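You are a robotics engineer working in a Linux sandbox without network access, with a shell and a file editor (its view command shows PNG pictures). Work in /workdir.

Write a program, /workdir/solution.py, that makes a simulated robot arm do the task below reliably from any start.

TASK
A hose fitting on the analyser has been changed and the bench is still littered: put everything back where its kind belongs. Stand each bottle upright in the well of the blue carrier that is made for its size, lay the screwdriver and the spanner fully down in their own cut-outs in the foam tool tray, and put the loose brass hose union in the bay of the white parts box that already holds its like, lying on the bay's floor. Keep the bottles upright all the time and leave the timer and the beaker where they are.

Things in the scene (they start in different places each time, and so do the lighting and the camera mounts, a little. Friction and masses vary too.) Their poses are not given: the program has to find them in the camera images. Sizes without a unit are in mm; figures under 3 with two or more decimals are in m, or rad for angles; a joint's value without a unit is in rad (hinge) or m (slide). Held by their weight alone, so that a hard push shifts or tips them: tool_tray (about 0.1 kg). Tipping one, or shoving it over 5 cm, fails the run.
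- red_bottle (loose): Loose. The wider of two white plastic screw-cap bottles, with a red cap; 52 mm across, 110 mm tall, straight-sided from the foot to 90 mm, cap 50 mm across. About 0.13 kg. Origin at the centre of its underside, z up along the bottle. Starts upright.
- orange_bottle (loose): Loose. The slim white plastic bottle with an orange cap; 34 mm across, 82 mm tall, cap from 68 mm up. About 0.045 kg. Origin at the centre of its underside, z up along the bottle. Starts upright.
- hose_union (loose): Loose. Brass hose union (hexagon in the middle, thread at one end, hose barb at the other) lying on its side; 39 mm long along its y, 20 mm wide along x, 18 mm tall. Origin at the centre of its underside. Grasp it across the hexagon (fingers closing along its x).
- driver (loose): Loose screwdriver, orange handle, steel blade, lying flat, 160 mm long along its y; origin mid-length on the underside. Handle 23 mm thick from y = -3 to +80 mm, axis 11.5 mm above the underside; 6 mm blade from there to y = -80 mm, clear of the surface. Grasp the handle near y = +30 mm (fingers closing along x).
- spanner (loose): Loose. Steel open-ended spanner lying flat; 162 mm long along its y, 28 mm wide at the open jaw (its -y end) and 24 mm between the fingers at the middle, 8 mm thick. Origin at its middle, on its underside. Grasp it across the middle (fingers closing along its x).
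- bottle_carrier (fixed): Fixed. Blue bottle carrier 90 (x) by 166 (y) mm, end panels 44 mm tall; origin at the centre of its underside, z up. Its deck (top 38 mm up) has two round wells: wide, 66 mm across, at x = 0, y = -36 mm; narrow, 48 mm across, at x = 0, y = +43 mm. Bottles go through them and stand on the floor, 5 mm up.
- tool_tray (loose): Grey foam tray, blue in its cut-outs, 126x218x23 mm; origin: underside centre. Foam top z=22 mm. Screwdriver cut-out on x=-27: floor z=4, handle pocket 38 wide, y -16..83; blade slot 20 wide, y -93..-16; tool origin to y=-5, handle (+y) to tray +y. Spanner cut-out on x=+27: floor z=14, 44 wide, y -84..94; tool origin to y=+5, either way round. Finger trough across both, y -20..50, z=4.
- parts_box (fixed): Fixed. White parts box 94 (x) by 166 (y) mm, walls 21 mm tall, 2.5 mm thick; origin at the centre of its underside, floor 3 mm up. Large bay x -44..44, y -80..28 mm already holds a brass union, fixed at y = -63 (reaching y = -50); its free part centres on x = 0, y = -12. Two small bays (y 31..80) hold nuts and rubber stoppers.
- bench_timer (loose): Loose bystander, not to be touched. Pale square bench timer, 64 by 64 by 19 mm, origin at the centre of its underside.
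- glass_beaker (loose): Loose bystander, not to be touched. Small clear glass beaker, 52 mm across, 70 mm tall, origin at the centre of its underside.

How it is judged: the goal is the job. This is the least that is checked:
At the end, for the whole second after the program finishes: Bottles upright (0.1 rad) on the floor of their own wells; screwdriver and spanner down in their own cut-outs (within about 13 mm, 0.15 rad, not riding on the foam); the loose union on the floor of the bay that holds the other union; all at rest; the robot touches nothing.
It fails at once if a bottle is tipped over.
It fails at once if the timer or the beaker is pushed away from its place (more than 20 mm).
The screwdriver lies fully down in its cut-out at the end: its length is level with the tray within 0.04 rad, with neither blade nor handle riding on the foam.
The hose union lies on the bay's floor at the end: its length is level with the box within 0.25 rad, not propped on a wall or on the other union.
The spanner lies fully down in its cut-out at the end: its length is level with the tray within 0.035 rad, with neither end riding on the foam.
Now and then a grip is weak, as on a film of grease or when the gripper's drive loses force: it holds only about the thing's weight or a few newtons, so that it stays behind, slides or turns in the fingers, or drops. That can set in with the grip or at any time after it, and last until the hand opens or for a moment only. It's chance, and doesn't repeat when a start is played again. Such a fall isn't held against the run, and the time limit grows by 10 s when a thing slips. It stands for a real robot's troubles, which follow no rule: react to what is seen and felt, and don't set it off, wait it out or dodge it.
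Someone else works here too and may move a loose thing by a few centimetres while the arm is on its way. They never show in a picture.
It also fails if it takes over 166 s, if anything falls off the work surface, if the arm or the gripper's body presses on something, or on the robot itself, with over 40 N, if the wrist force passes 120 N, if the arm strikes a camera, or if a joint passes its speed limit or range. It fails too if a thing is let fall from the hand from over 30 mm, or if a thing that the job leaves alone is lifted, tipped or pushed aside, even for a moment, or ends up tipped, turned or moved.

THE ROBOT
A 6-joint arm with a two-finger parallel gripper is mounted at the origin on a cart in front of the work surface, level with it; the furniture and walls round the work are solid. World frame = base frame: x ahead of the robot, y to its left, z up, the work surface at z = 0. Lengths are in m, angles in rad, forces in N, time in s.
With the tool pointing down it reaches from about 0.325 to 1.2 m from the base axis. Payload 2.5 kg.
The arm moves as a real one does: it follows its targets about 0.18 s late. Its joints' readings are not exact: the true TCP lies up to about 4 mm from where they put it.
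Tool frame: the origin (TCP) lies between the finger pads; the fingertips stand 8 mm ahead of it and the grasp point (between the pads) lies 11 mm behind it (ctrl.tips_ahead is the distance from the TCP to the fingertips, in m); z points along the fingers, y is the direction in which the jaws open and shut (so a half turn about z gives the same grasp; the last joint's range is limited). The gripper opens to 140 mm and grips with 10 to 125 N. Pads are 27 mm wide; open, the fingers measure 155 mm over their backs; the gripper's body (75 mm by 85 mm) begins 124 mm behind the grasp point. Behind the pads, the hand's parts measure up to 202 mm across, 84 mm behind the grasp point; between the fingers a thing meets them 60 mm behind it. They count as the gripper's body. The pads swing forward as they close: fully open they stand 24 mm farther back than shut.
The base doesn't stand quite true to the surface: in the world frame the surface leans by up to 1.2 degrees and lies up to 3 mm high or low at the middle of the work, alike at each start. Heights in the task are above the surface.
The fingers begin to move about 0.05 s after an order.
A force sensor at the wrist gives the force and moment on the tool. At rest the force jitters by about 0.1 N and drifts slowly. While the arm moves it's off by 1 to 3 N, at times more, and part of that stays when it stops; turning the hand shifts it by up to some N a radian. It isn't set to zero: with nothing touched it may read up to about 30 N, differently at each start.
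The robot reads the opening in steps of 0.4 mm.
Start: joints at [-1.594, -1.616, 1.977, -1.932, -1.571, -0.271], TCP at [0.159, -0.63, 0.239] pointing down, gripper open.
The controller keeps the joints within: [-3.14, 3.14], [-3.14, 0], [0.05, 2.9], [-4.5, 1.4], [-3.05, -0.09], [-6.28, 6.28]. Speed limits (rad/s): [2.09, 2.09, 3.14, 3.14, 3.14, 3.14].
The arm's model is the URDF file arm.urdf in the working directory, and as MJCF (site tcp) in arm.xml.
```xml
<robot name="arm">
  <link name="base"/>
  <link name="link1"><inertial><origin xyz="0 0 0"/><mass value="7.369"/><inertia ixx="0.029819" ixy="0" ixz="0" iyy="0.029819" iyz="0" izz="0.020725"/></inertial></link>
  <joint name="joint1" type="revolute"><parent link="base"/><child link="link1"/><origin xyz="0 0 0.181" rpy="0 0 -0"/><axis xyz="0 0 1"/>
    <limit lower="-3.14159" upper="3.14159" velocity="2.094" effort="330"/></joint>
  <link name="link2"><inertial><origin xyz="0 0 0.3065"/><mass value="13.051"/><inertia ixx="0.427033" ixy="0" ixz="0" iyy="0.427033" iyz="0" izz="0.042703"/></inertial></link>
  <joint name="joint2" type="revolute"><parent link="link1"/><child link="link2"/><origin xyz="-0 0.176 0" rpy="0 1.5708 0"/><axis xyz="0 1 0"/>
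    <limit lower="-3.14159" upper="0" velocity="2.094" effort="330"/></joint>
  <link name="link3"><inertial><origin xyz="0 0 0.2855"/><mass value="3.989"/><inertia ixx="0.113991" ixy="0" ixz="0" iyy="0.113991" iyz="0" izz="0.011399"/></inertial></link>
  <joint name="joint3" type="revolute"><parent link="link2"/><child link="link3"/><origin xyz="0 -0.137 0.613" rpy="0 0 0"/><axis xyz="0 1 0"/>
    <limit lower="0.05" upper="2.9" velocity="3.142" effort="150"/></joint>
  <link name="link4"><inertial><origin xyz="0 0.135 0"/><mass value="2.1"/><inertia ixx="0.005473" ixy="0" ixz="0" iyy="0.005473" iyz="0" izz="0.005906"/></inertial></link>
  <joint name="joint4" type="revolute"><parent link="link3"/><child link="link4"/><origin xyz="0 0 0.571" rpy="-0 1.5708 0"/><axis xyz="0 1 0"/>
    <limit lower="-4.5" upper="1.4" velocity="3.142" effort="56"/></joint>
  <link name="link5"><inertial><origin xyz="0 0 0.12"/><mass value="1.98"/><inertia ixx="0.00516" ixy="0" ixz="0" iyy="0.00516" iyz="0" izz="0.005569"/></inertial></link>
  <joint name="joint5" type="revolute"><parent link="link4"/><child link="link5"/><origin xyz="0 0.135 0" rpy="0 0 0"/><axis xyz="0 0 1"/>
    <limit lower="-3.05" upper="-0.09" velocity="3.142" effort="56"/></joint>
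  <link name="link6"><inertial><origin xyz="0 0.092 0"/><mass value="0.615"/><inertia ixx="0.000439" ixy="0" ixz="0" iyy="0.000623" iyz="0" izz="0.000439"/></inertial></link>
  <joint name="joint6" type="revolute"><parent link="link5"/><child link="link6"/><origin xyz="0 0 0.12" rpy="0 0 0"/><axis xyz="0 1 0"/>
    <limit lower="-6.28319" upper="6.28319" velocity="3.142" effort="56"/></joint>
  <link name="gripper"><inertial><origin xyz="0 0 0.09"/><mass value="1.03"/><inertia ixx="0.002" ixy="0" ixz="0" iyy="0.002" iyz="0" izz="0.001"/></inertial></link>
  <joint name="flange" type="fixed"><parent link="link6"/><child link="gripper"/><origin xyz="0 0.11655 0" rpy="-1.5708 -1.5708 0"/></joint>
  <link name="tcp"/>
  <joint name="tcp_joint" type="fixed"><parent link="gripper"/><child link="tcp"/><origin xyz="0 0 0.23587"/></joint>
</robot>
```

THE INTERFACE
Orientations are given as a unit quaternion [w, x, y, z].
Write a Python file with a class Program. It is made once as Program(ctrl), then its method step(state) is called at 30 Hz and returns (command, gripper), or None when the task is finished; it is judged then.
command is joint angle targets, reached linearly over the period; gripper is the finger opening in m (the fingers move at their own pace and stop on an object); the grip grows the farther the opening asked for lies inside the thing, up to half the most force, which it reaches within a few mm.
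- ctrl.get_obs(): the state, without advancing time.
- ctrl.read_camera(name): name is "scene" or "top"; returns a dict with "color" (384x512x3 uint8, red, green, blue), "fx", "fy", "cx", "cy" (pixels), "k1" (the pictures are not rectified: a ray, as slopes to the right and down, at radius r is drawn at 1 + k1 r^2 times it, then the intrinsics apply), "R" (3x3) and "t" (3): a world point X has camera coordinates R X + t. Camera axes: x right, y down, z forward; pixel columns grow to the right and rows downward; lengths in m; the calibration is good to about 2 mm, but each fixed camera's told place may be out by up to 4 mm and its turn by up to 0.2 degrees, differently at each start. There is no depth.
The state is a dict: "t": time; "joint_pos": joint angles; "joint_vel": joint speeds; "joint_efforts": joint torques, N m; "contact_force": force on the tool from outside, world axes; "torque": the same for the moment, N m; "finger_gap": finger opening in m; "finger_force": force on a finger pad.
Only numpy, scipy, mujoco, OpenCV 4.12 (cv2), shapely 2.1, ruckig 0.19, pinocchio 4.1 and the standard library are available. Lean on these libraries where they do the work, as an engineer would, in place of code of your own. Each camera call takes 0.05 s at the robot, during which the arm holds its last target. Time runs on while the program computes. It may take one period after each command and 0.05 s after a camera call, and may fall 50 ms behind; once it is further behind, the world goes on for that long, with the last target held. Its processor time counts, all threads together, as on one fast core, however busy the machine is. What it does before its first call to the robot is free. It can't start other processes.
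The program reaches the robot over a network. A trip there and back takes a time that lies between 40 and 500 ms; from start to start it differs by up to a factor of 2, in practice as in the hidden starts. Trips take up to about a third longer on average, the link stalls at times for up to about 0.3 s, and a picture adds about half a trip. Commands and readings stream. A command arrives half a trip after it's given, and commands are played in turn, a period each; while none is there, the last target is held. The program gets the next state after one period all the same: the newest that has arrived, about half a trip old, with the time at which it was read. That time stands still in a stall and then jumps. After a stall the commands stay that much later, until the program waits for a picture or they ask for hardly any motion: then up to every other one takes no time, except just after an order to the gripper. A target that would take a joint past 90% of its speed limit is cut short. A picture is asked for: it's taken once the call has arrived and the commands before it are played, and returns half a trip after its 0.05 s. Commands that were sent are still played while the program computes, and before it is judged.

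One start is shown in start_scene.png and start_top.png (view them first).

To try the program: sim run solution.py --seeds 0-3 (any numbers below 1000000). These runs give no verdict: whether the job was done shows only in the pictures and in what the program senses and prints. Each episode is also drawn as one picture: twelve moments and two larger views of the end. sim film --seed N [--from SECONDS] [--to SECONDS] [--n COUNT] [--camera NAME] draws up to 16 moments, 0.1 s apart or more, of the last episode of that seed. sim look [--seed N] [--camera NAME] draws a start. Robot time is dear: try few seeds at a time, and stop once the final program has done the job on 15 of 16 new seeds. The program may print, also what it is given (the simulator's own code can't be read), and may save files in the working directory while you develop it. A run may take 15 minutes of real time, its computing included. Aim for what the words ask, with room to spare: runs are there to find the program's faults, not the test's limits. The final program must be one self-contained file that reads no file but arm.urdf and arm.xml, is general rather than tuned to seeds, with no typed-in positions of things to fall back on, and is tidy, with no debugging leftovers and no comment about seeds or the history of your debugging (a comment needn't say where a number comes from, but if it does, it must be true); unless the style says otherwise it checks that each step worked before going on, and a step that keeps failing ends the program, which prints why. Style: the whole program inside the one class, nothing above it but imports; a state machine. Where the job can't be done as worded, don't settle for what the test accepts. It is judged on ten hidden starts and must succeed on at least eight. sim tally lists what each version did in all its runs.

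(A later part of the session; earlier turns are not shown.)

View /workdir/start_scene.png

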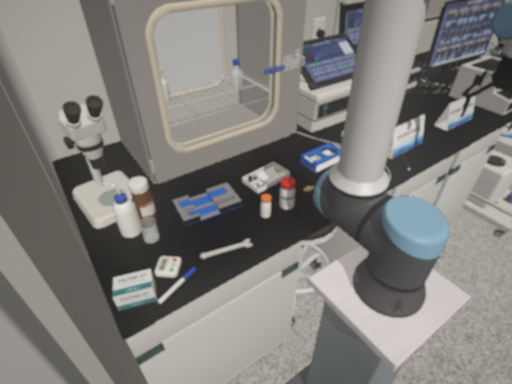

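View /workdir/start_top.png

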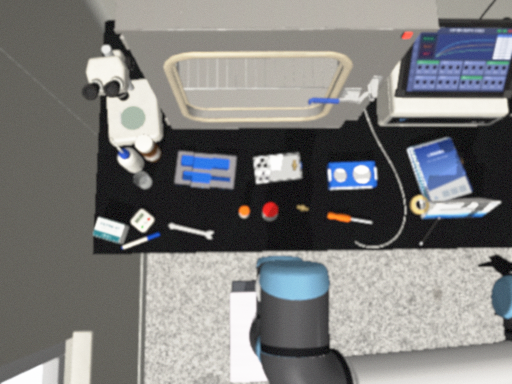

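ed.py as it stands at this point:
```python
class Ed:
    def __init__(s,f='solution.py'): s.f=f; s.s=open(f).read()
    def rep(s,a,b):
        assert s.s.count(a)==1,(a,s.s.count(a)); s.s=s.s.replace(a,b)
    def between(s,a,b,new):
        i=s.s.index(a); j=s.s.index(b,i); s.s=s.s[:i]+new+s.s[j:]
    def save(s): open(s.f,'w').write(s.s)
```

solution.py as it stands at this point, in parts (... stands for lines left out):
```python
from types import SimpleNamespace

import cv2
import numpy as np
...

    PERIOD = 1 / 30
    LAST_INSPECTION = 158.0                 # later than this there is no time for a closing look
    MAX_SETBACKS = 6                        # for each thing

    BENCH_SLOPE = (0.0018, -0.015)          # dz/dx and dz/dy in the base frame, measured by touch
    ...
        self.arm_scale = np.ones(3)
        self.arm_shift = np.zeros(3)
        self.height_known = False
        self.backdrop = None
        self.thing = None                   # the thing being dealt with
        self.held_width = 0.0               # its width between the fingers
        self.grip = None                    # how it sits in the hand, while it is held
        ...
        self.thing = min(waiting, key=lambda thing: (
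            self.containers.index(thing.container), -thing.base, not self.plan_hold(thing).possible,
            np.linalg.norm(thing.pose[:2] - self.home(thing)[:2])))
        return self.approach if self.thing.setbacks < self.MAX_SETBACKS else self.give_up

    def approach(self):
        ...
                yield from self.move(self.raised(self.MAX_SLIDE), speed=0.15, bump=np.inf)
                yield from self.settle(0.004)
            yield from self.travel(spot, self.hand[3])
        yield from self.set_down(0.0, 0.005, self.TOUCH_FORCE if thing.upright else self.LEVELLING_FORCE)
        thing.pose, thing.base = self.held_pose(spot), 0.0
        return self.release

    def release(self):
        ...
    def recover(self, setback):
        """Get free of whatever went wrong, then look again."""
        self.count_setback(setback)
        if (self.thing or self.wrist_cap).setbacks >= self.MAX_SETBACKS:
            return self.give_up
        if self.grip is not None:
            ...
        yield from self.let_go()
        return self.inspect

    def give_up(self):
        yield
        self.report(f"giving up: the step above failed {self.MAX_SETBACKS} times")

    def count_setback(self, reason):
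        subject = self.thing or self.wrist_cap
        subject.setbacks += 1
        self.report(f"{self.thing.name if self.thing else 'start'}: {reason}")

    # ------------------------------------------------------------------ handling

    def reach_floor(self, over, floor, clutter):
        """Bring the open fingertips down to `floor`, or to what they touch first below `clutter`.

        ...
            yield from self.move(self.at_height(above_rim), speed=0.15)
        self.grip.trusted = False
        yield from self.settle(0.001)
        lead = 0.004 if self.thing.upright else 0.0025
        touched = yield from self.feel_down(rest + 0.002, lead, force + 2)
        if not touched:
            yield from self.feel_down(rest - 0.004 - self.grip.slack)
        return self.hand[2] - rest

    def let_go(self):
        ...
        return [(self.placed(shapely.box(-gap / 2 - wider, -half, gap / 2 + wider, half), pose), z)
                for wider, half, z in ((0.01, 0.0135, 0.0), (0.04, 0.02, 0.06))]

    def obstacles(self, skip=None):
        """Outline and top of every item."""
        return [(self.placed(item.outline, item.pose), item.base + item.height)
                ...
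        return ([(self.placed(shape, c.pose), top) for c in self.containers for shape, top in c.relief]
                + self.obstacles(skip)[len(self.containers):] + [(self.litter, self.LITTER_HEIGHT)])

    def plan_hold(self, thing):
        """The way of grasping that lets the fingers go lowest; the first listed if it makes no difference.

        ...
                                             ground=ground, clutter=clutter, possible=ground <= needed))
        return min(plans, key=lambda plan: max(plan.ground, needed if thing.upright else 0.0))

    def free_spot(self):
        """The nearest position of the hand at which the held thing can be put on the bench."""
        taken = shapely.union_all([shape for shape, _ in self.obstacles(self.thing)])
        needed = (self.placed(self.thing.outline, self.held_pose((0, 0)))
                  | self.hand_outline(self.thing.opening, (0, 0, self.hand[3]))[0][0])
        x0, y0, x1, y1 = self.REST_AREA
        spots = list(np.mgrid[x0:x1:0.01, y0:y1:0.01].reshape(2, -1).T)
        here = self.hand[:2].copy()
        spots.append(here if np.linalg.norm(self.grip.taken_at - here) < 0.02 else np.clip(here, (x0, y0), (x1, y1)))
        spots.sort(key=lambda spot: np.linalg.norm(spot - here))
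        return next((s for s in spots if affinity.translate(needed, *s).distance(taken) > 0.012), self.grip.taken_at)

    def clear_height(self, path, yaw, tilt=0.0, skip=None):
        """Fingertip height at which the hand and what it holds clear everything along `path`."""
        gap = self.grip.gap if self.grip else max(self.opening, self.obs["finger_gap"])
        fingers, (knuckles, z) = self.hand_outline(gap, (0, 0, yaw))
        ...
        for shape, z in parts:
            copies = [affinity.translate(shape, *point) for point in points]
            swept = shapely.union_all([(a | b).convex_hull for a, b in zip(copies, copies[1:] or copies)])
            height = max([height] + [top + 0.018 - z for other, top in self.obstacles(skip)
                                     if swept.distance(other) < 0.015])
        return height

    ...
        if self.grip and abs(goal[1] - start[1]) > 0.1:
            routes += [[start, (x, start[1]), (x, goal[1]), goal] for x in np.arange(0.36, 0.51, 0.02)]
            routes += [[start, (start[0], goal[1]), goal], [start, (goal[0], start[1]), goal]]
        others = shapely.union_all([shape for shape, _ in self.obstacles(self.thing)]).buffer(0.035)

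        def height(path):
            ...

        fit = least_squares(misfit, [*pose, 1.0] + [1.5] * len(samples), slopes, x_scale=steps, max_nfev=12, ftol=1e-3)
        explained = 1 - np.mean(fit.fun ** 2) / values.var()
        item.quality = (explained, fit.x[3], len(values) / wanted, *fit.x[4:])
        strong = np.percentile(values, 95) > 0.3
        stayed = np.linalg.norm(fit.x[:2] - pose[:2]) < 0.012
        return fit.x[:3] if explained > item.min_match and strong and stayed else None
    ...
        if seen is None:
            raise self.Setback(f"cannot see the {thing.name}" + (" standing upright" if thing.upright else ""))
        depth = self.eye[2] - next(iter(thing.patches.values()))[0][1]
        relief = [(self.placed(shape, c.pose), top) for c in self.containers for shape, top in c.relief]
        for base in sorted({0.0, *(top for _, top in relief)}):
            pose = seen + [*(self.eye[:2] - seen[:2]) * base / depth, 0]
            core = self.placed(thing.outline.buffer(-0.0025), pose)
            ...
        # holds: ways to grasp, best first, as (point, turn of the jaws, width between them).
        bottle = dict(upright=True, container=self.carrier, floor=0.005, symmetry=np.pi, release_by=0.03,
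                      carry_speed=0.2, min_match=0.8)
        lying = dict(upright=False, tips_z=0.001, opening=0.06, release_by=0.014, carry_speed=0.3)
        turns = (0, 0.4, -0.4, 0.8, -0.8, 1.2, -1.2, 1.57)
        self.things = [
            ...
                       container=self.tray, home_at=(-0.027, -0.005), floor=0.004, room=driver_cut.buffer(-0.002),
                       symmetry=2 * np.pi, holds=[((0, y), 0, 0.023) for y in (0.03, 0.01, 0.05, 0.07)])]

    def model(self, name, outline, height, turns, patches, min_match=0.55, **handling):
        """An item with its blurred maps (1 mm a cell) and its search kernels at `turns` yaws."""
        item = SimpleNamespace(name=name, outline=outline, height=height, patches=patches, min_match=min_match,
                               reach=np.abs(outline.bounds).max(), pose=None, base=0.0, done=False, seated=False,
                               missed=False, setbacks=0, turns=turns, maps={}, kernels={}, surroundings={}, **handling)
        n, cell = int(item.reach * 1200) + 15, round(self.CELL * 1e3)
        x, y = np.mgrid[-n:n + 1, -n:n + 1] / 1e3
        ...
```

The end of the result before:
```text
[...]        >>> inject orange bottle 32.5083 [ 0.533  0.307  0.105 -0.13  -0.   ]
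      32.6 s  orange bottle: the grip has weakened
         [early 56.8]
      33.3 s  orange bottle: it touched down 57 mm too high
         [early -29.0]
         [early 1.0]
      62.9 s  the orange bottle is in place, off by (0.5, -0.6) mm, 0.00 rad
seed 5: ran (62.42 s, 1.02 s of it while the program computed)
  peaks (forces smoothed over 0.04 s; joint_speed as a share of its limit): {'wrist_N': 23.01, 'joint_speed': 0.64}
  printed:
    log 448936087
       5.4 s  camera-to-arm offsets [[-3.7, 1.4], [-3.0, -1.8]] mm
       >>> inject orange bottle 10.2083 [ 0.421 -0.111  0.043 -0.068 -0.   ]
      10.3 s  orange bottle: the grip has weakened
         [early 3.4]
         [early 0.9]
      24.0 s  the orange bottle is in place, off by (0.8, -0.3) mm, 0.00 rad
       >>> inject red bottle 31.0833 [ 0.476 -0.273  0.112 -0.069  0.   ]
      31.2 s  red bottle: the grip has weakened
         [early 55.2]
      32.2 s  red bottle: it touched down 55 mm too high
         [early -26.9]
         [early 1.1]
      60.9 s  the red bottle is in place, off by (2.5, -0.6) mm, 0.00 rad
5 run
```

```bash
cd /workdir; python3 an.py 398726654 47.2 48.0 | cut -c1-130;  python3 an.py 398726654 19.6 21.2 | cut -c1-130 | awk 'NR%2==0'; sim film --seed 1 --from 47.3 --to 48.4 --n 12 --camera scene
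```

View /workdir/pics/part_1_0.png

```text
47.21 carry    [445.1 115.3 101.2 132.2  -0. ] cz 105.0 op 22.0 gap 30.4 ff 61.1 [-1.6 -4.1 -1.6] [0.15 0.17 0.02]
47.24 carry    [449.2 113.1 102.5 132.2  -0. ] cz 105.0 op 22.0 gap 30.4 ff 61.1 [-0.6 -3.9 -1.1] [0.15 0.14 0.01]
47.27 carry    [453.9 110.7 103.3 132.2  -0. ] cz 105.0 op 22.0 gap 30.4 ff 61.1 [-0.3 -3.8 -1.6] [0.11 0.12 0.02]
47.31 carry    [459.2 107.9 103.9 132.2  -0. ] cz 105.0 op 22.0 gap 30.4 ff 61.1 [-0.3 -4.1 -1.9] [0.11 0.09 0.03]
47.34 carry    [464.9 104.9 104.4 132.1  -0. ] cz 105.0 op 22.0 gap 30.4 ff 61.1 [ 0.3 -5.3 -0.7] [0.07 0.06 0.02]
47.38 carry    [470.9 101.8 104.7 132.1  -0. ] cz 105.0 op 22.0 gap 30.4 ff 61.1 [ 0.2 -5.7 -1.3] [0.09 0.03 0.02]
47.41 carry    [477.1  98.6 104.9 132.1  -0. ] cz 105.0 op 22.0 gap 31.5 ff 35.6 [ 1.4 -5.6 -1.1] [0.07 0.02 0.03]
47.44 put_back [483.4  95.2 105.  132.    0. ] cz 105.0 op 22.0 gap 35.2 ff 0.0 [ 0.5 -5.5 -0.9] [0.05 0.01 0.02]
47.48 put_back [489.9  91.8 105.2 132.   -0. ] cz 105.0 op 22.0 gap 36.0 ff 0.0 [ 1.  -5.1 -1.3] [0.05 0.   0.03]
47.51 put_back [496.4  88.4 105.2 132.   -0. ] cz 105.0 op 22.0 gap 36.0 ff 0.0 [ 1.9 -4.5 -0.8] [ 0.04 -0.01  0.03]
47.54 put_back [502.9  85.  105.3 131.9  -0. ] cz 105.0 op 22.0 gap 36.0 ff 0.0 [ 3.4 -5.3 -1.4] [-0.03 -0.17  0.03]
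47.58 put_back [508.7  81.9 105.3 131.8  -0.1] cz 105.0 op 22.0 gap 36.0 ff 0.0 [ 2.7 -6.9 -2.2] [-0.1  -0.3   0.03]
47.61 put_back [513.3  79.5 105.3 131.7  -0.1] cz 105.0 op 22.0 gap 36.0 ff 0.0 [ 2.7 -6.5 -1.8] [-0.1  -0.32  0.02]
47.64 put_back [516.5  77.8 105.3 131.6  -0.1] cz 105.0 op 22.0 gap 36.0 ff 0.0 [ 2.2 -6.6 -2. ] [-0.1  -0.3   0.01]
47.67 put_back [518.5  76.8 105.2 131.6  -0.1] cz 105.0 op 22.0 gap 35.2 ff 0.0 [ 2.1 -6.4 -1.8] [-0.11 -0.27  0.04]
47.71 put_back [519.3  76.6 105.2 131.5  -0.1] cz 105.0 op 22.0 gap 28.2 ff 0.0 [ 2.2 -5.9 -1.9] [-0.11 -0.28  0.01]
47.74 recover  [519.   77.1 105.2 131.6  -0.1] cz 105.2 op 22.0 gap 22.6 ff 0.0 [ 1.9 -5.4 -1.6] [-0.12 -0.23  0.02]
47.83 recover  [514.3  81.1 105.1 131.6  -0. ] cz 105.2 op 22.0 gap 21.9 ff 0.0 [ 1.4 -5.7 -1.9] [-0.04 -0.13  0.03]
47.86 recover  [511.5  83.3 105.1 131.6  -0. ] cz 105.2 op 22.0 gap 21.9 ff 0.0 [ 0.6 -4.3 -1.5] [0.1  0.04 0.04]
47.89 recover  [508.9  85.3 105.  131.8   0. ] cz 105.2 op 22.0 gap 21.9 ff 0.0 [-0.2 -3.9 -1.7] [0.14 0.1  0.03]
47.92 recover  [506.9  86.9 105.  131.9   0. ] cz 105.2 op 22.0 gap 21.9 ff 0.0 [-0.  -4.4 -2. ] [0.13 0.08 0.02]
47.96 recover  [505.4  88.1 105.  132.    0. ] cz 105.2 op 22.0 gap 21.9 ff 0.0 [ 0.6 -4.6 -1.9] [0.12 0.06 0.03]
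47.99 recover  [504.3  88.9 105.1 132.    0. ] cz 105.2 op 22.0 gap 21.9 ff 0.0 [ 0.4 -4.7 -1.5] [0.1  0.05 0.03]
19.65 grasp    [498.3 -17.9  50.4 131.9  -0.4] cz 50.0 op 40.0 gap 48.2 ff 61.0 [-0.8 -4.9  5.5] [0.17 0.71 0.02]
19.72 carry    [498.2 -17.9  50.3 131.9  -0.3] cz 50.0 op 40.0 gap 48.2 ff 60.3 [-0.  -5.8  1.6] [-0.18  0.16  0.03]
19.78 put_back [498.  -17.8  50.2 131.9  -0.2] cz 50.4 op 40.0 gap 49.7 ff 14.6 [ 0.7 -5.7 -2.9] [ 0.06 -0.01  0.01]
19.85 put_back [497.9 -17.8  50.  131.9  -0. ] cz 51.7 op 40.0 gap 50.1 ff 6.2 [ 0.7 -5.5 -2.4] [ 0.   -0.09  0.02]
19.92 put_back [497.9 -17.8  50.1 131.9   0. ] cz 56.3 op 40.0 gap 50.1 ff 5.8 [ 0.6 -5.5 -2.7] [ 0.02 -0.06  0.02]
19.98 put_back [497.8 -17.7  50.5 131.9   0.1] cz 63.7 op 40.0 gap 50.1 ff 5.7 [ 0.1 -5.4 -3. ] [ 0.01 -0.    0.04]
20.05 put_back [497.7 -17.7  51.9 131.9   0.2] cz 71.5 op 40.0 gap 50.1 ff 5.3 [-0.1 -5.3 -3.6] [ 0.02 -0.02  0.01]
20.12 put_back [497.6 -17.7  55.3 131.9   0.3] cz 77.4 op 40.0 gap 50.1 ff 4.3 [-0.1 -4.5 -3.5] [0.04 0.04 0.04]
20.18 put_back [497.6 -17.7  60.7 131.9   0.2] cz 79.7 op 40.0 gap 50.1 ff 3.0 [ 0.3 -4.9 -2.2] [0.03 0.05 0.03]
20.25 put_back [497.3 -17.9  67.1 131.9   0.1] cz 80.0 op 40.0 gap 49.7 ff 5.2 [ 1.5 -4.3 -2.6] [ 0.04 -0.11  0.04]
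20.32 put_back [495.3 -18.1  72.7 131.9  -0. ] cz 80.0 op 40.0 gap 46.7 ff 64.3 [ 1.3 -5.1 -3.3] [ 0.08 -0.14  0.03]
20.38 put_back [490.7 -18.4  76.4 132.   -0.1] cz 80.0 op 40.0 gap 46.7 ff 63.9 [ 2.5 -5.4 -2.3] [ 0.05 -0.18  0.03]
20.45 put_back [483.8 -18.7  78.3 132.   -0. ] cz 80.0 op 40.0 gap 46.7 ff 63.9 [ 1.9 -4.7 -4.1] [ 0.06 -0.08  0.04]
20.52 put_back [476.2 -19.1  79.3 132.    0. ] cz 80.0 op 40.0 gap 46.7 ff 63.9 [ 0.4 -4.7 -2.2] [0.03 0.03 0.01]
20.58 put_back [469.4 -19.5  79.6 132.    0. ] cz 80.0 op 40.0 gap 46.7 ff 63.9 [-0.6 -6.2 -3.2] [0.04 0.13 0.03]
20.65 put_back [464.9 -19.7  79.8 131.9   0. ] cz 80.0 op 40.0 gap 46.7 ff 63.9 [-0.4 -5.3 -3.3] [0.03 0.12 0.04]
20.72 put_back [462.3 -19.8  79.9 131.9   0. ] cz 80.0 op 40.0 gap 46.7 ff 63.9 [ 0.1 -5.3 -2.7] [0.04 0.06 0.03]
20.78 put_back [461.1 -19.9  79.9 131.9   0. ] cz 80.0 op 40.0 gap 46.7 ff 63.9 [ 0.2 -5.5 -2.9] [0.06 0.05 0.02]
20.85 put_back [460.5 -19.9  79.9 131.9   0. ] cz 79.3 op 40.0 gap 46.7 ff 63.9 [ 0.3 -5.3 -3.3] [ 0.06 -0.    0.03]
20.92 put_back [460.2 -19.9  79.9 131.9   0.1] cz 78.0 op 40.0 gap 46.7 ff 63.9 [ 0.2 -5.3 -3.6] [ 0.06 -0.01  0.02]
20.98 put_back [460.1 -20.   79.8 131.9   0. ] cz 76.7 op 40.0 gap 46.7 ff 63.9 [ 0.5 -5.2 -3.1] [ 0.04 -0.02  0.01]
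21.05 put_back [460.  -20.   79.3 131.9   0. ] cz 75.3 op 40.0 gap 46.7 ff 63.9 [ 0.5 -5.3 -3.1] [ 0.04 -0.01  0.02]
21.12 put_back [460.  -20.   78.4 131.9   0. ] cz 74.4 op 40.0 gap 46.7 ff 63.9 [ 0.5 -5.1 -3.3] [ 0.06 -0.    0.03]
21.18 put_back [459.9 -20.   77.3 131.9   0. ] cz 73.3 op 40.0 gap 46.7 ff 63.9 [ 0.8 -5.2 -3.9] [ 0.05 -0.01  0.04]
picture: /workdir/pics/part_1_1.png
```

```text
The path /workdir/pics/part_1_0.png does not exist. Please provide a valid path.
```

View /workdir/pics/part_1_1.png

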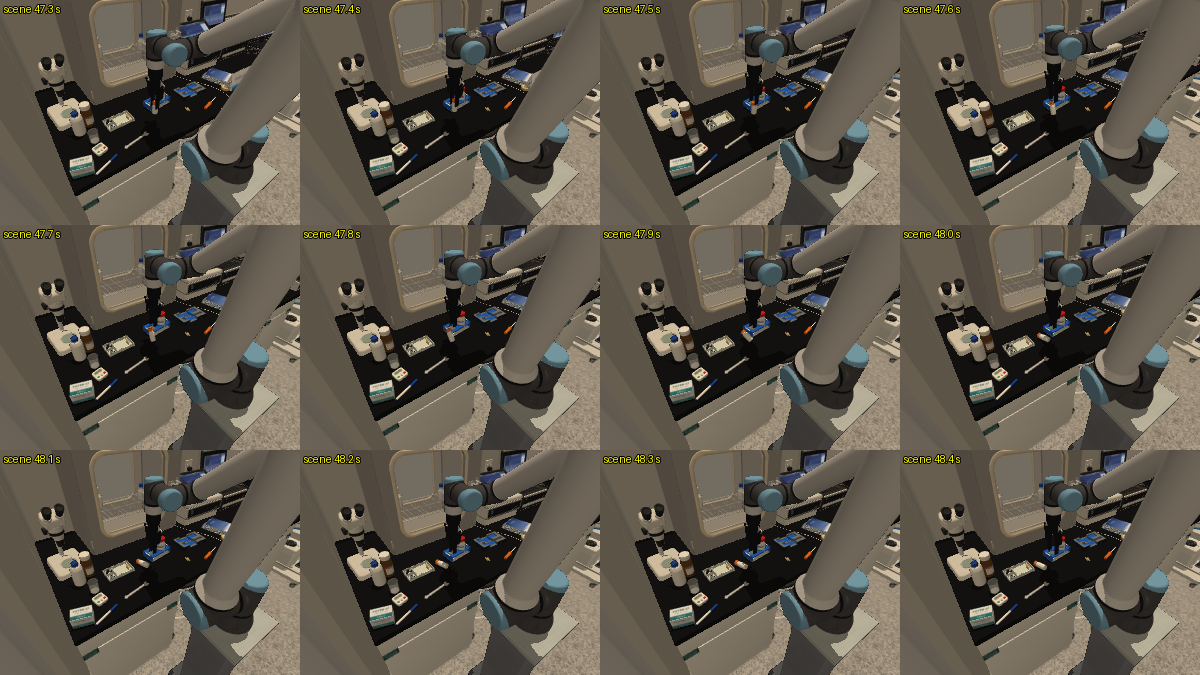

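```bash
cd /workdir; python3 - <<'E'
from ed import Ed
e=Ed()
e.rep("from types import SimpleNamespace\n","from collections import Counter\nfrom types import SimpleNamespace\n")
e.rep("MAX_SETBACKS = 6 ","MAX_SETBACKS = 8 ")
e.rep("        self.backdrop = None\n","        self.backdrop = None                # the bench without the things, once surveyed\n        self.setbacks = Counter()\n")
e.rep("return self.approach if self.thing.setbacks < self.MAX_SETBACKS else self.give_up","return self.approach if self.setbacks[self.subject()] < self.MAX_SETBACKS else self.give_up")
e.rep("if (self.thing or self.wrist_cap).setbacks >= self.MAX_SETBACKS:\n            return self.give_up\n","if self.setbacks[self.subject()] >= self.MAX_SETBACKS + (self.grip is not None):\n            return self.give_up\n") if 0 else None
e.rep("if (self.thing or self.wrist_cap).setbacks >= self.MAX_SETBACKS:","if self.setbacks[self.subject()] >= self.MAX_SETBACKS:")
e.between("    def give_up","    # ------------------------------------------------------------------ handling",'''    def give_up(self):
        yield
        self.report(f"giving up on the {self.subject()} after {self.MAX_SETBACKS} setbacks, listed above")

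    def subject(self):
        return self.thing.name if self.thing else "start-up"

    def count_setback(self, reason):
        self.setbacks[self.subject()] += 1
        self.report(f"{self.subject()}: {reason}")

''')
e.rep("missed=False, setbacks=0, ","missed=False, ")
e.rep("        item.quality = (explained, fit.x[3], len(values) / wanted, *fit.x[4:])\n","")
e.rep('''        yield from self.set_down(0.0, 0.005, self.TOUCH_FORCE if thing.upright else self.LEVELLING_FORCE)
        thing.pose, thing.base = self.held_pose(spot), 0.0
''','''        early = yield from self.set_down(0.0, 0.005, self.TOUCH_FORCE if thing.upright else self.LEVELLING_FORCE)
        thing.pose, thing.base = self.held_pose(spot), max(early, 0.0)
''')
e.rep('''        lead = 0.004 if self.thing.upright else 0.0025
        touched = yield from self.feel_down(rest + 0.002, lead, force + 2)
        if not touched:
            yield from self.feel_down(rest - 0.004 - self.grip.slack)
''','''        lowest_rest = rest - self.grip.slack
        lead, slow_from = (0.004, lowest_rest) if self.thing.upright else (0.0025, rest)
        touched = yield from self.feel_down(slow_from + 0.002, lead, force + 2)
        if not touched:
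            yield from self.feel_down(lowest_rest - 0.004)
''')
e.between("    def free_spot","    def clear_height",'''    def free_spot(self):
        """The nearest position of the hand at which the held thing can be put down."""
        here = self.hand[:2].copy()
        if not self.grip.trusted and np.linalg.norm(self.grip.taken_at - here) < 0.01:
            return here
        taken = shapely.union_all([shape for shape, _ in self.hazards(self.thing)])
        fingers = self.hand_outline(self.thing.opening, (0, 0, self.hand[3]))[0][0]
        needed = self.placed(self.thing.outline, self.held_pose((0, 0))) | fingers
        x0, y0, x1, y1 = self.REST_AREA
        spots = [np.clip(here, (x0, y0), (x1, y1)), *np.mgrid[x0:x1:0.01, y0:y1:0.01].reshape(2, -1).T]
        spots.sort(key=lambda spot: np.linalg.norm(spot - here))
        return next((s for s in spots if affinity.translate(needed, *s).distance(taken) > 0.012), self.grip.taken_at)

''')
e.between("    def obstacles","    def plan_hold",'''    def hazards(self, skip):
        """Outline and top of every item. A bottle still to be fetched may have been moved unseen."""
        return [(self.placed(item.outline, item.pose).buffer(0.035 if item.upright and not item.seated else 0.0),
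                 item.base + item.height) for item in self.containers + self.things if item is not skip]

    def container_relief(self):
        """Outline and top of the containers' floors and walls."""
        return [(self.placed(shape, c.pose), top) for c in self.containers for shape, top in c.relief]

    def relief(self, skip):
        """Outline and top of all that the fingers can land on."""
        things = [(self.placed(t.outline, t.pose), t.base + t.height) for t in self.things if t is not skip]
        return self.container_relief() + things + [(self.litter, self.LITTER_HEIGHT)]

''')
e.rep("in self.obstacles(skip)\n","in self.hazards(skip)\n")
e.rep("in self.obstacles(self.thing)]).buffer(0.035)","in self.hazards(self.thing)]).buffer(0.035)")
e.rep("        relief = [(self.placed(shape, c.pose), top) for c in self.containers for shape, top in c.relief]\n","        relief = self.container_relief()\n")
e.rep("min_match=0.55, **handling","min_match=0.55, upright=False, **handling")
e.rep("reach=np.abs(outline.bounds).max(), pose","upright=upright, reach=np.abs(outline.bounds).max(), pose")
e.rep("lying = dict(upright=False, ","lying = dict(")
e.save()
E
cat solution.py; awk 'length>120{print FILENAME": "FNR}' solution.py
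```

```text
from collections import Counter
from types import SimpleNamespace

import cv2
import numpy as np
import pinocchio as pin
import ruckig
import shapely
from scipy.ndimage import map_coordinates
from scipy.optimize import least_squares
from shapely import affinity


class Program:
    """Puts two bottles, a hose union, a spanner and a screwdriver back where they belong.

    A state machine. Each state is a generator that yields once per control period and returns
    the next state. The round for one thing is

        choose -> approach -> grasp -> carry -> lower -> release -> verify -> choose

    A step that goes wrong raises Setback, which leads to `recover` and a fresh look.

    Positions are in the bench frame (z = 0 on the work surface) as the top camera sees it.
    A thing's pose is (x, y, yaw). The hand's pose is (x, y, z, yaw, tilt) of the shut fingertips:
    at yaw 0 the jaws close along x, and tilt leans the wrist toward -y, out of the camera's way.
    """

    class Setback(Exception):
        """A step did not work."""

    PERIOD = 1 / 30
    LAST_INSPECTION = 158.0                 # later than this there is no time for a closing look
    MAX_SETBACKS = 8                        # for each thing

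    BENCH_SLOPE = (0.0018, -0.015)          # dz/dx and dz/dy in the base frame, measured by touch
    WORK_AREA = (0.28, -0.47, 0.73, 0.45)   # x0, y0, x1, y1 of the part of the bench that is searched
    REST_AREA = (0.37, -0.30, 0.50, 0.30)   # where a thing may be put down, away from the bystanders
    LITTER_HEIGHT = 0.02                    # assumed for whatever else is seen lying on the bench
    CELL = 0.003                            # grid of the coarse search
    WRIST_CAP_HEIGHT = 0.405                # of the arm's sky-blue wrist cap over the fingertips
    WRIST_X_MAX = 0.63                      # keeps the wrist clear of the cabinet's door lever
    PARK = (0.44, -0.46, 0.20, 0.0, 0.25)   # leaves the work area in view
    SAFE_Z = 0.17                           # fingertips above everything in the work area

    BUMP_FORCE = 15.0
    TOUCH_FORCE = 2.5
    LEVELLING_FORCE = 12.0                  # presses a tool flat that has turned in the fingers
    EARLY_LIMIT = 0.022                     # a thing that touches down higher than this is not let go
    MAX_SLIDE = 0.04                        # how much lower a thing may hang after a weak grip
    EASE_OFF = 0.0005                       # rise after a touch
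    FIRM_GRIP = 35.0                        # a sound grip is about 60 N

    def __init__(self, ctrl):
        cv2.setNumThreads(1)
        self.ctrl = ctrl
        self.arm = pin.buildModelFromUrdf("arm.urdf")
        self.arm_data = self.arm.createData()
        self.tcp = self.arm.getFrameId("tcp")
        self.bench = pin.rpy.rpyToMatrix(self.BENCH_SLOPE[1], -self.BENCH_SLOPE[0], 0.0)
        self.build_models()

        self.arm_turn = self.bench.T        # these three take the arm's base frame to the bench frame
        self.arm_scale = np.ones(3)
        self.arm_shift = np.zeros(3)
        self.height_known = False
        self.backdrop = None                # the bench without the things, once surveyed
        self.setbacks = Counter()
        self.thing = None                   # the thing being dealt with
        self.held_width = 0.0               # its width between the fingers
        self.grip = None                    # how it sits in the hand, while it is held

        self.obs = ctrl.get_obs()
        self.joints = np.array(self.obs["joint_pos"])
        self.opening = self.obs["finger_gap"]
        self.hand = self.hand_pose(self.joints)
        self.task = self.survey()

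    def step(self, state):
        self.obs = state
        while self.task is not None:
            try:
                next(self.task)
                return self.joints, self.opening
            except StopIteration as finished:
                self.task = finished.value() if finished.value else None
            except self.Setback as setback:
                self.task = self.recover(setback)
        return None

    def report(self, text):
        print(f"{self.obs['t']:6.1f} s  {text}")

    # ------------------------------------------------------------------ states

    def survey(self):
        """Find everything while the arm is still off to the side."""
        yield
        view = self.look()
        for item in self.containers + self.things:
            pose = self.find(view, item)
            if pose is None:
                raise self.Setback(f"cannot find the {item.name}")
            item.pose = item.first_pose = pose
        self.remember_backdrop(view)
        return self.calibrate

    def calibrate(self):
        """Match the arm's frame to the camera's on the wrist cap, seen at both ends of the work."""
        places = np.array([item.pose[:2] for item in self.containers + self.things])
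        stations = [np.array([places[:, 0].mean(), y]) for y in np.quantile(places[:, 1], (0.1, 0.9))]
        seen = []
        for station in stations:
            yield from self.move(self.at_height(max(self.hand[2], self.SAFE_Z)), [*station, self.SAFE_Z, 0, 0])
            yield from self.settle()
            self.wrist_cap.pose = np.array([*station, 0.0])
            pose = self.find(self.look(mask_arm=False), self.wrist_cap, self.SAFE_Z + self.WRIST_CAP_HEIGHT, 0.02)
            if pose is None:
                raise self.Setback("cannot see the wrist cap")
            seen.append(pose[:2])
        factor, shift = np.polyfit(np.dot(stations, (1, 1j)), np.dot(seen, (1, 1j)), 1)
        self.arm_turn = pin.rpy.rotate("z", float(np.angle(factor))) @ self.bench.T
        self.arm_scale = np.array([abs(factor), abs(factor), 1.0])
        self.arm_shift[:2] = shift.real, shift.imag
        self.hand = self.hand_pose(self.joints)
        self.report(f"camera-to-arm offsets {np.round(np.subtract(seen, stations) * 1e3, 1).tolist()} mm")
        return self.choose

    def choose(self):
        """Take up the next thing: graspable, tall and near ones first, which keeps the routes free."""
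        yield
        waiting = [thing for thing in self.things if not thing.done]
        if not waiting:
            return self.inspect if self.obs["t"] < self.LAST_INSPECTION else None
        self.thing = min(waiting, key=lambda thing: (
            self.containers.index(thing.container), -thing.base, not self.plan_hold(thing).possible,
            np.linalg.norm(thing.pose[:2] - self.home(thing)[:2])))
        return self.approach if self.setbacks[self.subject()] < self.MAX_SETBACKS else self.give_up

    def approach(self):
        """Go close to the thing and find it again, since it may have been moved meanwhile."""
        thing = self.thing
        self.opening = thing.opening
        for _ in range(3):
            expected = thing.pose
            view = yield from self.peek(thing.pose, thing.reach)
            self.locate(view, thing, within=0.08)
            shift = np.linalg.norm(thing.pose[:2] - expected[:2])
            if shift < 0.01:
                return self.grasp
            self.report(f"the {thing.name} has moved by {shift * 1e3:.0f} mm")
        raise self.Setback("it keeps moving")

    def grasp(self):
        thing = self.thing
        hold = self.plan_hold(thing)
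        if thing.upright and not hold.possible:
            raise self.Setback("there is no room for the fingers")
        on_tray = self.placed(self.tray.outline, self.tray.pose).contains(shapely.Point(hold.position))
        if not (thing.upright or on_tray) and (not hold.possible or thing.missed and hold.clutter > 0):
            return self.drag
        self.opening, self.held_width, thing.missed = hold.opening, hold.width, True
        above = max(thing.base + thing.height + 0.012, self.hand[2] - 0.02,
                    self.clear_height(shapely.Point(hold.position), hold.yaw, skip=thing))
        over = [*hold.position, above, hold.yaw, 0]
        if thing.upright:
            floor = thing.base
            yield from self.move(over, [*hold.position, floor + thing.tips_z, hold.yaw, 0], speed=0.2)
        else:
            floor = max(hold.ground, thing.base - 0.02)
            yield from self.reach_floor(over, floor, hold.clutter)
            yield from self.move(self.raised(thing.tips_z + self.finger_shortfall(self.opening)), bump=np.inf)
        yield from self.settle()
        gap = yield from self.close_on(hold.width)
        thing.missed = thing.seated = False
        if self.obs["finger_force"] < self.FIRM_GRIP:
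            self.count_setback(f"the grip is only {self.obs['finger_force']:.0f} N")
            return self.release
        self.grip = SimpleNamespace(gap=gap, at=hold.at, yaw=hold.yaw - thing.pose[2], taken_at=hold.position,
                                    tips_z=self.hand[2] - floor, slack=max(thing.base - floor, 0), trusted=True)
        fits_trough = thing.container is not self.tray or hold.at == thing.holds[0][0]
        return self.carry if fits_trough else self.put_back

    def drag(self):
        """Pull a thing that lies too close to something into the open, with the fingertips on top of it."""
        thing = self.thing
        thing.missed, self.opening = False, 0.0
        self.count_setback("it lies too close to something, pulling it clear")
        outline = self.placed(thing.outline, thing.pose)
        others = shapely.union_all([shape for shape, top in self.relief(thing)
                                    if top > 0.005 or not shape.contains(outline)])
        pulls = [length * np.array([np.cos(angle), np.sin(angle)])
                 for length in (0.02, 0.04) for angle in np.arange(0, 2 * np.pi, np.pi / 8)]
        pull = max(pulls, key=lambda p: affinity.translate(outline, *p).distance(others))
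        position = self.to_bench(thing.pose, thing.holds[0][0]) + 0.002 * pull / np.linalg.norm(pull)
        yield from self.travel(position, self.wrap(thing.pose[2], np.pi))
        yield from self.settle()
        if (yield from self.feel_down(0.003, lead=0.0015, force=4.0)):
            yield from self.settle()
            yield from self.feel_down(0.003, force=4.0)
            yield from self.move(self.raised(-self.EASE_OFF - 0.0003), bump=np.inf)
            yield from self.move(self.hand + [*pull, 0, 0, 0], speed=0.05, bump=50.0)
        yield from self.move(self.raised(0.03), bump=np.inf)
        return self.verify

    def carry(self):
        """Take the thing over its place. The tray is loose, so it is looked at again from in front."""
        thing, lift = self.thing, 0.0
        if thing.container is self.tray:
            position, yaw = self.hand_over(self.home(thing))
            yield from self.travel(np.array([max(self.tray.pose[0] - 0.18, self.REST_AREA[0]), position[1]]), yaw)
            yield from self.settle(0.004)
            if not self.track_tray(self.look()):
                raise self.Setback("cannot see the tool tray")
            lift = 0.02   # clears the tray even if the tool has turned in the fingers as far as the bench let it
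        yield from self.travel(*self.hand_over(self.home(thing)), extra=lift)
        return self.lower

    def lower(self):
        """Lower the thing until it is felt to rest on the floor of its place."""
        thing = self.thing
        early = yield from self.set_down(thing.floor, thing.container.height)
        if early > self.EARLY_LIMIT:
            self.count_setback(f"it touched down {early * 1e3:.0f} mm too high")
            self.grip.tips_z += early
            self.grip.slack += early
            return self.put_back
        thing.pose, thing.base, thing.seated = self.held_pose(self.hand[:2]), thing.floor, True
        return self.release

    def put_back(self):
        """Put a badly held thing down on the nearest free part of the bench, to grasp it anew."""
        thing, spot = self.thing, self.free_spot()
        if np.linalg.norm(spot - self.hand[:2]) > 0.002:
            if not self.grip.trusted and self.obs["finger_force"] > self.FIRM_GRIP:
                yield from self.move(self.raised(self.MAX_SLIDE), speed=0.15, bump=np.inf)
                yield from self.settle(0.004)
            yield from self.travel(spot, self.hand[3])
        early = yield from self.set_down(0.0, 0.005, self.TOUCH_FORCE if thing.upright else self.LEVELLING_FORCE)
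        thing.pose, thing.base = self.held_pose(spot), max(early, 0.0)
        return self.release

    def release(self):
        yield from self.let_go()
        return self.verify

    def verify(self):
        """Look at the result from close by. The hand's shadow can mislead, so doubts go to `inspect`."""
        thing = self.thing
        view = yield from self.peek(thing.pose, thing.reach)
        self.locate(view, thing, within=0.08)
        if thing.done:
            self.report(f"the {thing.name} is in place, {self.describe_fit(thing)}")
        elif thing.seated:
            raise self.Setback(f"it does not seem to be in place, {self.describe_fit(thing)}")
        return self.choose

    def inspect(self):
        """Move out of the picture and check on everything."""
        yield from self.move(self.at_height(max(self.hand[2], self.SAFE_Z)), self.PARK)
        yield from self.settle()
        view = self.look()
        if not self.track_tray(view):
            raise self.Setback("cannot see the tool tray")
        for thing in self.things:
            self.locate(view, thing)
        if all(thing.done for thing in self.things):
            self.report("finished: " + "; ".join(f"{t.name} {self.describe_fit(t)}" for t in self.things))
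            return None
        return self.choose

    def recover(self, setback):
        """Get free of whatever went wrong, then look again."""
        self.count_setback(setback)
        if self.setbacks[self.subject()] >= self.MAX_SETBACKS:
            return self.give_up
        if self.grip is not None:
            home = self.hand_over(self.home(self.thing))[0]
            nearly_there = np.linalg.norm(home - self.hand[:2]) < np.linalg.norm(self.free_spot() - self.hand[:2])
            first_trouble, self.grip.trusted = self.grip.trusted, False
            weak = self.obs["finger_force"] < self.FIRM_GRIP
            return self.carry if self.thing.upright and nearly_there and first_trouble and weak else self.put_back
        yield from self.pause(0.4)
        if self.thing is None:
            return self.survey if self.backdrop is None else self.calibrate
        return self.back_off

    def back_off(self):
        yield from self.let_go()
        return self.inspect

    def give_up(self):
        yield
        self.report(f"giving up on the {self.subject()} after {self.MAX_SETBACKS} setbacks, listed above")

    def subject(self):
        return self.thing.name if self.thing else "start-up"

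    def count_setback(self, reason):
        self.setbacks[self.subject()] += 1
        self.report(f"{self.subject()}: {reason}")

< truncated lines 303-684 >
...               (tcp, (0, 0, -0.37), (0, 0, -0.24), 0.052), (tcp, (0, 0, -0.24), (0, 0, -0.13), 0.044)]
        for side in (-1, 1):
            capsules += [(tcp, (0, side * (half + 0.004), -0.005), (0, side * (half + 0.01), -0.06), 0.015),
                         (tcp, (0, side * (half + 0.015), -0.07), (0, side * 0.045, -0.14), 0.022)]
        if self.grip:
            capsules.append((tcp, (-0.11, 0, 0), (0.11, 0, 0), 0.018))
        mask = np.zeros(self.slopes.shape[:2], np.uint8)
        for frame, a, b, radius in capsules:
            ends = np.array([self.arm_point(frame, a), self.arm_point(frame, b)])
            width = 2 * radius * self.lens[0, 0] / np.min((ends - self.eye) @ self.camera_turn[2])
            cv2.line(mask, *np.round(self.project(ends)).astype(int).tolist(), 1, round(width))
        return mask > 0

    def remember_backdrop(self, view):
        """Keep the picture without the things, to tell steel from what is under it, and note the litter."""
        self.backdrop = view.white.copy()
        self.bench_shade = np.median(view.white[self.silhouette(shapely.box(*self.REST_AREA), 0, 0)])
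        for thing in self.things:
            self.backdrop[self.cover(thing)] = self.bench_shade
        litter = (self.backdrop > self.bench_shade + 0.15) & self.silhouette(shapely.box(*self.WORK_AREA), 0, 0)
        for container in self.containers:
            litter &= ~self.cover(container)
        self.litter = shapely.union_all(shapely.buffer(shapely.points(self.ground(0.005, litter)), 0.003, quad_segs=2))

    def cover(self, item):
        return self.silhouette(self.placed(item.outline, item.pose).buffer(0.008), item.base, item.base + item.height)

    def current_backdrop(self):
        """The backdrop with the tray redrawn where it now stands."""
        tray, backdrop = self.tray, self.backdrop.copy()
        at_first = self.placed(tray.outline, tray.first_pose).buffer(0.008)
        backdrop[self.silhouette(at_first, 0, tray.height)] = self.bench_shade
        pixels = self.cover(tray)
        before = self.to_bench(tray.first_pose, self.to_local(tray.pose, self.ground(0.015, pixels)))
        source = self.project(np.c_[before, np.full(len(before), 0.015)])
        backdrop[pixels] = map_coordinates(self.backdrop, source.T[::-1], order=1)
        return backdrop

    def layer(self, view, item, feature):
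        """The picture of one feature for finding an item, and the pixels of it that may be used."""
        if feature == "steel":
            if self.backdrop is None:
                return view.features["pale"], view.clear
            backdrop = self.current_backdrop()
            paler = view.white - 1.1 * backdrop
            return np.clip((paler - 0.02) / 0.12, 0, 1), view.clear & (backdrop < 0.7)
        clear = view.clear
        if feature == "brass" and item is not self.box:
            clear = clear & ~self.silhouette(self.placed(self.fixed_union.buffer(0.005), self.box.pose), 0.005, 0.018)
        if feature == "blue" and self.backdrop is not None:
            for thing in self.things:
                clear = clear & ~self.cover(thing)
        return view.features[feature], clear

    def find(self, view, item, base=0.0, within=None, max_turn=np.pi):
        """The item's pose, searched for `within` of its last one or everywhere; None if not seen."""
        layers = {feature: self.layer(view, item, feature) for feature in item.patches}
        area, yaws = self.WORK_AREA, self.wrap(2 * np.pi * np.arange(item.turns) / item.turns)
        turns = np.arange(item.turns)
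        if within:
            area = shapely.Point(item.pose[:2]).buffer(within + item.reach + 0.02).bounds
            turns = turns[np.abs(self.wrap(yaws - item.pose[2])) <= max_turn]
        x, y = np.mgrid[area[0]:area[2]:self.CELL, area[1]:area[3]:self.CELL]
        scores = 0
        for feature, (picture, clear) in layers.items():
            pixels = self.project(np.dstack([x, y, np.full_like(x, base + item.patches[feature][0][1])]))
            plan = cv2.remap(picture * clear, pixels.astype(np.float32), None, cv2.INTER_LINEAR)
            scores = scores + np.array([cv2.filter2D(plan, -1, item.kernels[feature][turn],
                                                     borderType=cv2.BORDER_CONSTANT) for turn in turns])
        if within:
            scores[:, np.hypot(x - item.pose[0], y - item.pose[1]) > within] = -np.inf
        best, row, column = np.unravel_index(scores.argmax(), scores.shape)
        return self.refine(layers, item, np.array([x[row, column], y[row, column], yaws[turns[best]]]), base)

    def refine(self, layers, item, pose, base):
        """Fit the item's blurred patches to the pixels around `pose`; None if they match poorly.

        Besides the pose, the fit has the features' strength and, for each, how far it blooms.
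        """
        column, row = self.project(np.array([*pose[:2], base])).astype(int)
        window = np.s_[max(row - 55, 0):row + 55, max(column - 55, 0):column + 55]
        values, samples, wanted = [], [], 0
        for feature, (picture, clear) in layers.items():
            points = self.ground(base + item.patches[feature][0][1], window)
            near = shapely.contains_xy(self.placed(item.surroundings[feature], pose), *points.transpose(2, 0, 1))
            used = near & clear[window]
            wanted += near.sum()
            values.append(picture[window][used])
            samples.append([(blurred, self.ground(base + z, window)[used]) for blurred, z in item.maps[feature]])
        values = np.concatenate(values)
        if len(values) <= 0.5 * wanted or values.std() < 0.05:
            return None

        def misfit(p):
            drawn = [bloom * sum(map_coordinates(blurred, (self.to_local(p, points) * 1e3 + len(blurred) // 2).T, order=1)
                                 for blurred, points in patches) for bloom, patches in zip(p[4:], samples)]
            return values - p[3] * np.minimum(np.concatenate(drawn), 1)

        steps = np.array([3e-4, 3e-4, 4e-3, 0.01] + [0.05] * len(samples))

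        def slopes(p):
            return np.array([misfit(p + step) - misfit(p - step) for step in np.diag(steps)]).T / (2 * steps)

        fit = least_squares(misfit, [*pose, 1.0] + [1.5] * len(samples), slopes, x_scale=steps, max_nfev=12, ftol=1e-3)
        explained = 1 - np.mean(fit.fun ** 2) / values.var()
        strong = np.percentile(values, 95) > 0.3
        stayed = np.linalg.norm(fit.x[:2] - pose[:2]) < 0.012
        return fit.x[:3] if explained > item.min_match and strong and stayed else None

    def track_tray(self, view):
        """Update the tray's pose if it has moved; return whether it could be seen."""
        pose = self.find(view, self.tray, within=0.06, max_turn=0.6)
        if pose is None:
            return False
        shift = np.linalg.norm(pose[:2] - self.tray.pose[:2])
        if shift > 0.002 or abs(self.wrap(pose[2] - self.tray.pose[2])) > 0.025:
            self.report(f"the tool tray has moved by {shift * 1e3:.0f} mm")
            self.tray.pose = pose
        return True

    def locate(self, view, thing, within=None):
        """Update a thing's pose, the height it rests at, and whether it is in its place.

        The camera gives no depth, so the thing is taken to rest on the lowest level at which
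        it would not stick in a container.
        """
        thing.done = False
        seen = self.find(view, thing, 0.0, within)
        if seen is None:
            raise self.Setback(f"cannot see the {thing.name}" + (" standing upright" if thing.upright else ""))
        depth = self.eye[2] - next(iter(thing.patches.values()))[0][1]
        relief = self.container_relief()
        for base in sorted({0.0, *(top for _, top in relief)}):
            pose = seen + [*(self.eye[:2] - seen[:2]) * base / depth, 0]
            core = self.placed(thing.outline.buffer(-0.0025), pose)
            if not any(top > base and shape.intersects(core) for shape, top in relief):
                break
        thing.pose, thing.base = pose, base
        in_room = self.placed(thing.room, thing.container.pose).contains(self.placed(thing.outline, pose))
        thing.done = in_room and base == thing.floor and (thing.seated or not thing.upright)

    def describe_fit(self, thing):
        x, y = self.to_local(self.home(thing), thing.pose[:2]) * 1e3
        yaw = 0.0 if thing.upright else self.wrap(thing.pose[2] - thing.container.pose[2], thing.symmetry)
        return f"off by ({x:.1f}, {y:.1f}) mm, {yaw:.2f} rad"

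    # ------------------------------------------------------------------ models

    def build_models(self):
        """Shapes from the task's dimensions. A patch is a flat shape of one colour at a height."""
        def rect(*corners):
            return shapely.box(*np.array(corners) / 1e3)

        def disc(x, y, diameter):
            return shapely.Point(x / 1e3, y / 1e3).buffer(diameter / 2e3, 8)

        handle, blade = rect(-11.5, -3, 11.5, 80), rect(-3, -80, 3, -3)
        spanner = rect(-6, -60, 6, 70) | disc(0, 71, 20) | (disc(0, -68, 28) - rect(-6, -90, 6, -70))
        union = rect(-6, -19.5, 6, 19.5) | rect(-10, -5, 10, 5)
        tray, trough = rect(-63, -109, 63, 109), rect(-63, -20, 63, 50)
        driver_cut, spanner_cut = rect(-46, -16, -8, 83) | rect(-37, -93, -17, -16), rect(5, -84, 49, 94)
        carrier, box = rect(-45, -83, 45, 83), rect(-47, -83, 47, 83)
        wide_well, narrow_well = disc(0, -36, 66), disc(0, 43, 48)
        deck = carrier - wide_well - narrow_well - rect(-23, 77, 23, 83) - rect(-23, -83, 23, -77)
        self.fixed_union = self.placed(union, (0, -0.063, np.pi / 2))

        self.wrist_cap = self.model("wrist cap", disc(0, 0, 78), 0.0, 1, dict(sky=[(disc(0, 0, 78), 0.0)]))
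        self.carrier = self.model("bottle carrier", carrier, 0.044, 36, dict(blue=[(deck, 0.038)]), relief=[
            (carrier, 0.005), (deck, 0.038), (carrier - rect(-45, -78, 45, 78), 0.044)])
        self.box = self.model(
            "parts box", box, 0.021, 36, dict(pale=[(box, 0.015)], brass=[(self.fixed_union, 0.012)]),
            relief=[(box, 0.003), (box - rect(-44, -80, 44, 28) | self.fixed_union, 0.021)])
        self.tray = self.model("tool tray", tray, 0.022, 48, dict(
            blue=[(driver_cut - trough, 0.013), (spanner_cut - trough, 0.018),
                  ((driver_cut | spanner_cut) & trough, 0.004)],
            solid=[(tray - trough, 0.022), (trough, 0.004)]), min_match=0.62, relief=[
            (tray, 0.004), (spanner_cut - trough, 0.014), (tray - trough - driver_cut - spanner_cut, 0.022)])
        self.containers = [self.carrier, self.box, self.tray]

        # room: where the outline must be seen to lie; tips_z: fingertips over the underside when held;
        # holds: ways to grasp, best first, as (point, turn of the jaws, width between them).
        bottle = dict(upright=True, container=self.carrier, floor=0.005, symmetry=np.pi, release_by=0.03,
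                      carry_speed=0.2, min_match=0.8)
        lying = dict(tips_z=0.001, opening=0.06, release_by=0.014, carry_speed=0.3)
        turns = (0, 0.4, -0.4, 0.8, -0.8, 1.2, -1.2, 1.57)
        self.things = [
            self.model("red bottle", disc(0, 0, 52), 0.110, 1, dict(red=[(disc(0, 0, 50), 0.102)]), **bottle,
                       home_at=(0, -0.036), room=wide_well.buffer(0.0025), opening=0.11, tips_z=0.05,
                       holds=[((0, 0), turn, 0.052) for turn in turns]),
            self.model("orange bottle", disc(0, 0, 34), 0.082, 1, dict(orange=[(disc(0, 0, 35), 0.076)]), **bottle,
                       home_at=(0, 0.043), room=narrow_well.buffer(0.0025), opening=0.095, tips_z=0.043,
                       holds=[((0, 0), turn, 0.034) for turn in turns]),
            self.model("hose union", union, 0.018, 24, dict(brass=[(union, 0.009)]), **lying, min_match=0.4,
                       container=self.box, home_at=(0, -0.012), floor=0.003, room=rect(-42, -49, 42, 26),
                       symmetry=np.pi, holds=[((0, y), 0, 0.019) for y in (0, 0.008, -0.008)]
                       + [((x, 0), 1.57, 0.039) for x in (0, 0.007, -0.007)]),
            self.model("spanner", spanner.convex_hull, 0.008, 72, dict(steel=[(spanner, 0.006)]), **lying,
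                       container=self.tray, home_at=(0.027, 0.005), floor=0.014, room=spanner_cut.buffer(-0.002),
                       symmetry=np.pi, holds=[((0, y), 0, 0.024) for y in (0, 0.02, -0.02, 0.04, -0.04)]),
            self.model("screwdriver", handle | blade, 0.023, 60,
                       dict(orange=[(handle, 0.0115)], steel=[(blade, 0.0115)]), **lying,
                       container=self.tray, home_at=(-0.027, -0.005), floor=0.004, room=driver_cut.buffer(-0.002),
                       symmetry=2 * np.pi, holds=[((0, y), 0, 0.023) for y in (0.03, 0.01, 0.05, 0.07)])]

    def model(self, name, outline, height, turns, patches, min_match=0.55, upright=False, **handling):
        """An item with its blurred maps (1 mm a cell) and its search kernels at `turns` yaws."""
        item = SimpleNamespace(name=name, outline=outline, height=height, patches=patches, min_match=min_match,
                               upright=upright, reach=np.abs(outline.bounds).max(), pose=None, base=0.0, done=False, seated=False,
                               missed=False, turns=turns, maps={}, kernels={}, surroundings={}, **handling)
        n, cell = int(item.reach * 1200) + 15, round(self.CELL * 1e3)
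        x, y = np.mgrid[-n:n + 1, -n:n + 1] / 1e3

        def draw(shape):
            return shapely.intersects_xy(shape.buffer(0), x, y).astype(np.float32)

        for feature, parts in patches.items():
            whole = shapely.union_all([shape for shape, _ in parts])
            item.surroundings[feature] = whole.buffer(0.012)
            item.maps[feature] = [(cv2.GaussianBlur(draw(shape), (0, 0), 3.0), z) for shape, z in parts]
            inside, band = draw(whole), draw(item.surroundings[feature] - whole.buffer(0.003))
            kernel = cv2.blur(inside / inside.sum() - band / band.sum(), (cell, cell))
            rotations = [cv2.getRotationMatrix2D((n, n), 360 * i / turns, 1) for i in range(turns)]
            item.kernels[feature] = [cv2.warpAffine(kernel, m, kernel.shape)[n % cell::cell, n % cell::cell].copy()
                                     for m in rotations]
        return item

    @staticmethod
    def wrap(angle, period=2 * np.pi):
        return (angle + period / 2) % period - period / 2

    @staticmethod
    def placed(shape, pose):
        return affinity.translate(affinity.rotate(shape, pose[2], (0, 0), use_radians=True), *pose[:2])

    @staticmethod
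    def to_bench(pose, points):
        return np.asarray(points) @ pin.rpy.rotate("z", float(pose[2]))[:2, :2].T + pose[:2]

    @staticmethod
    def to_local(pose, points):
        return (points - pose[:2]) @ pin.rpy.rotate("z", float(pose[2]))[:2, :2]
solution.py: 778
solution.py: 891
```

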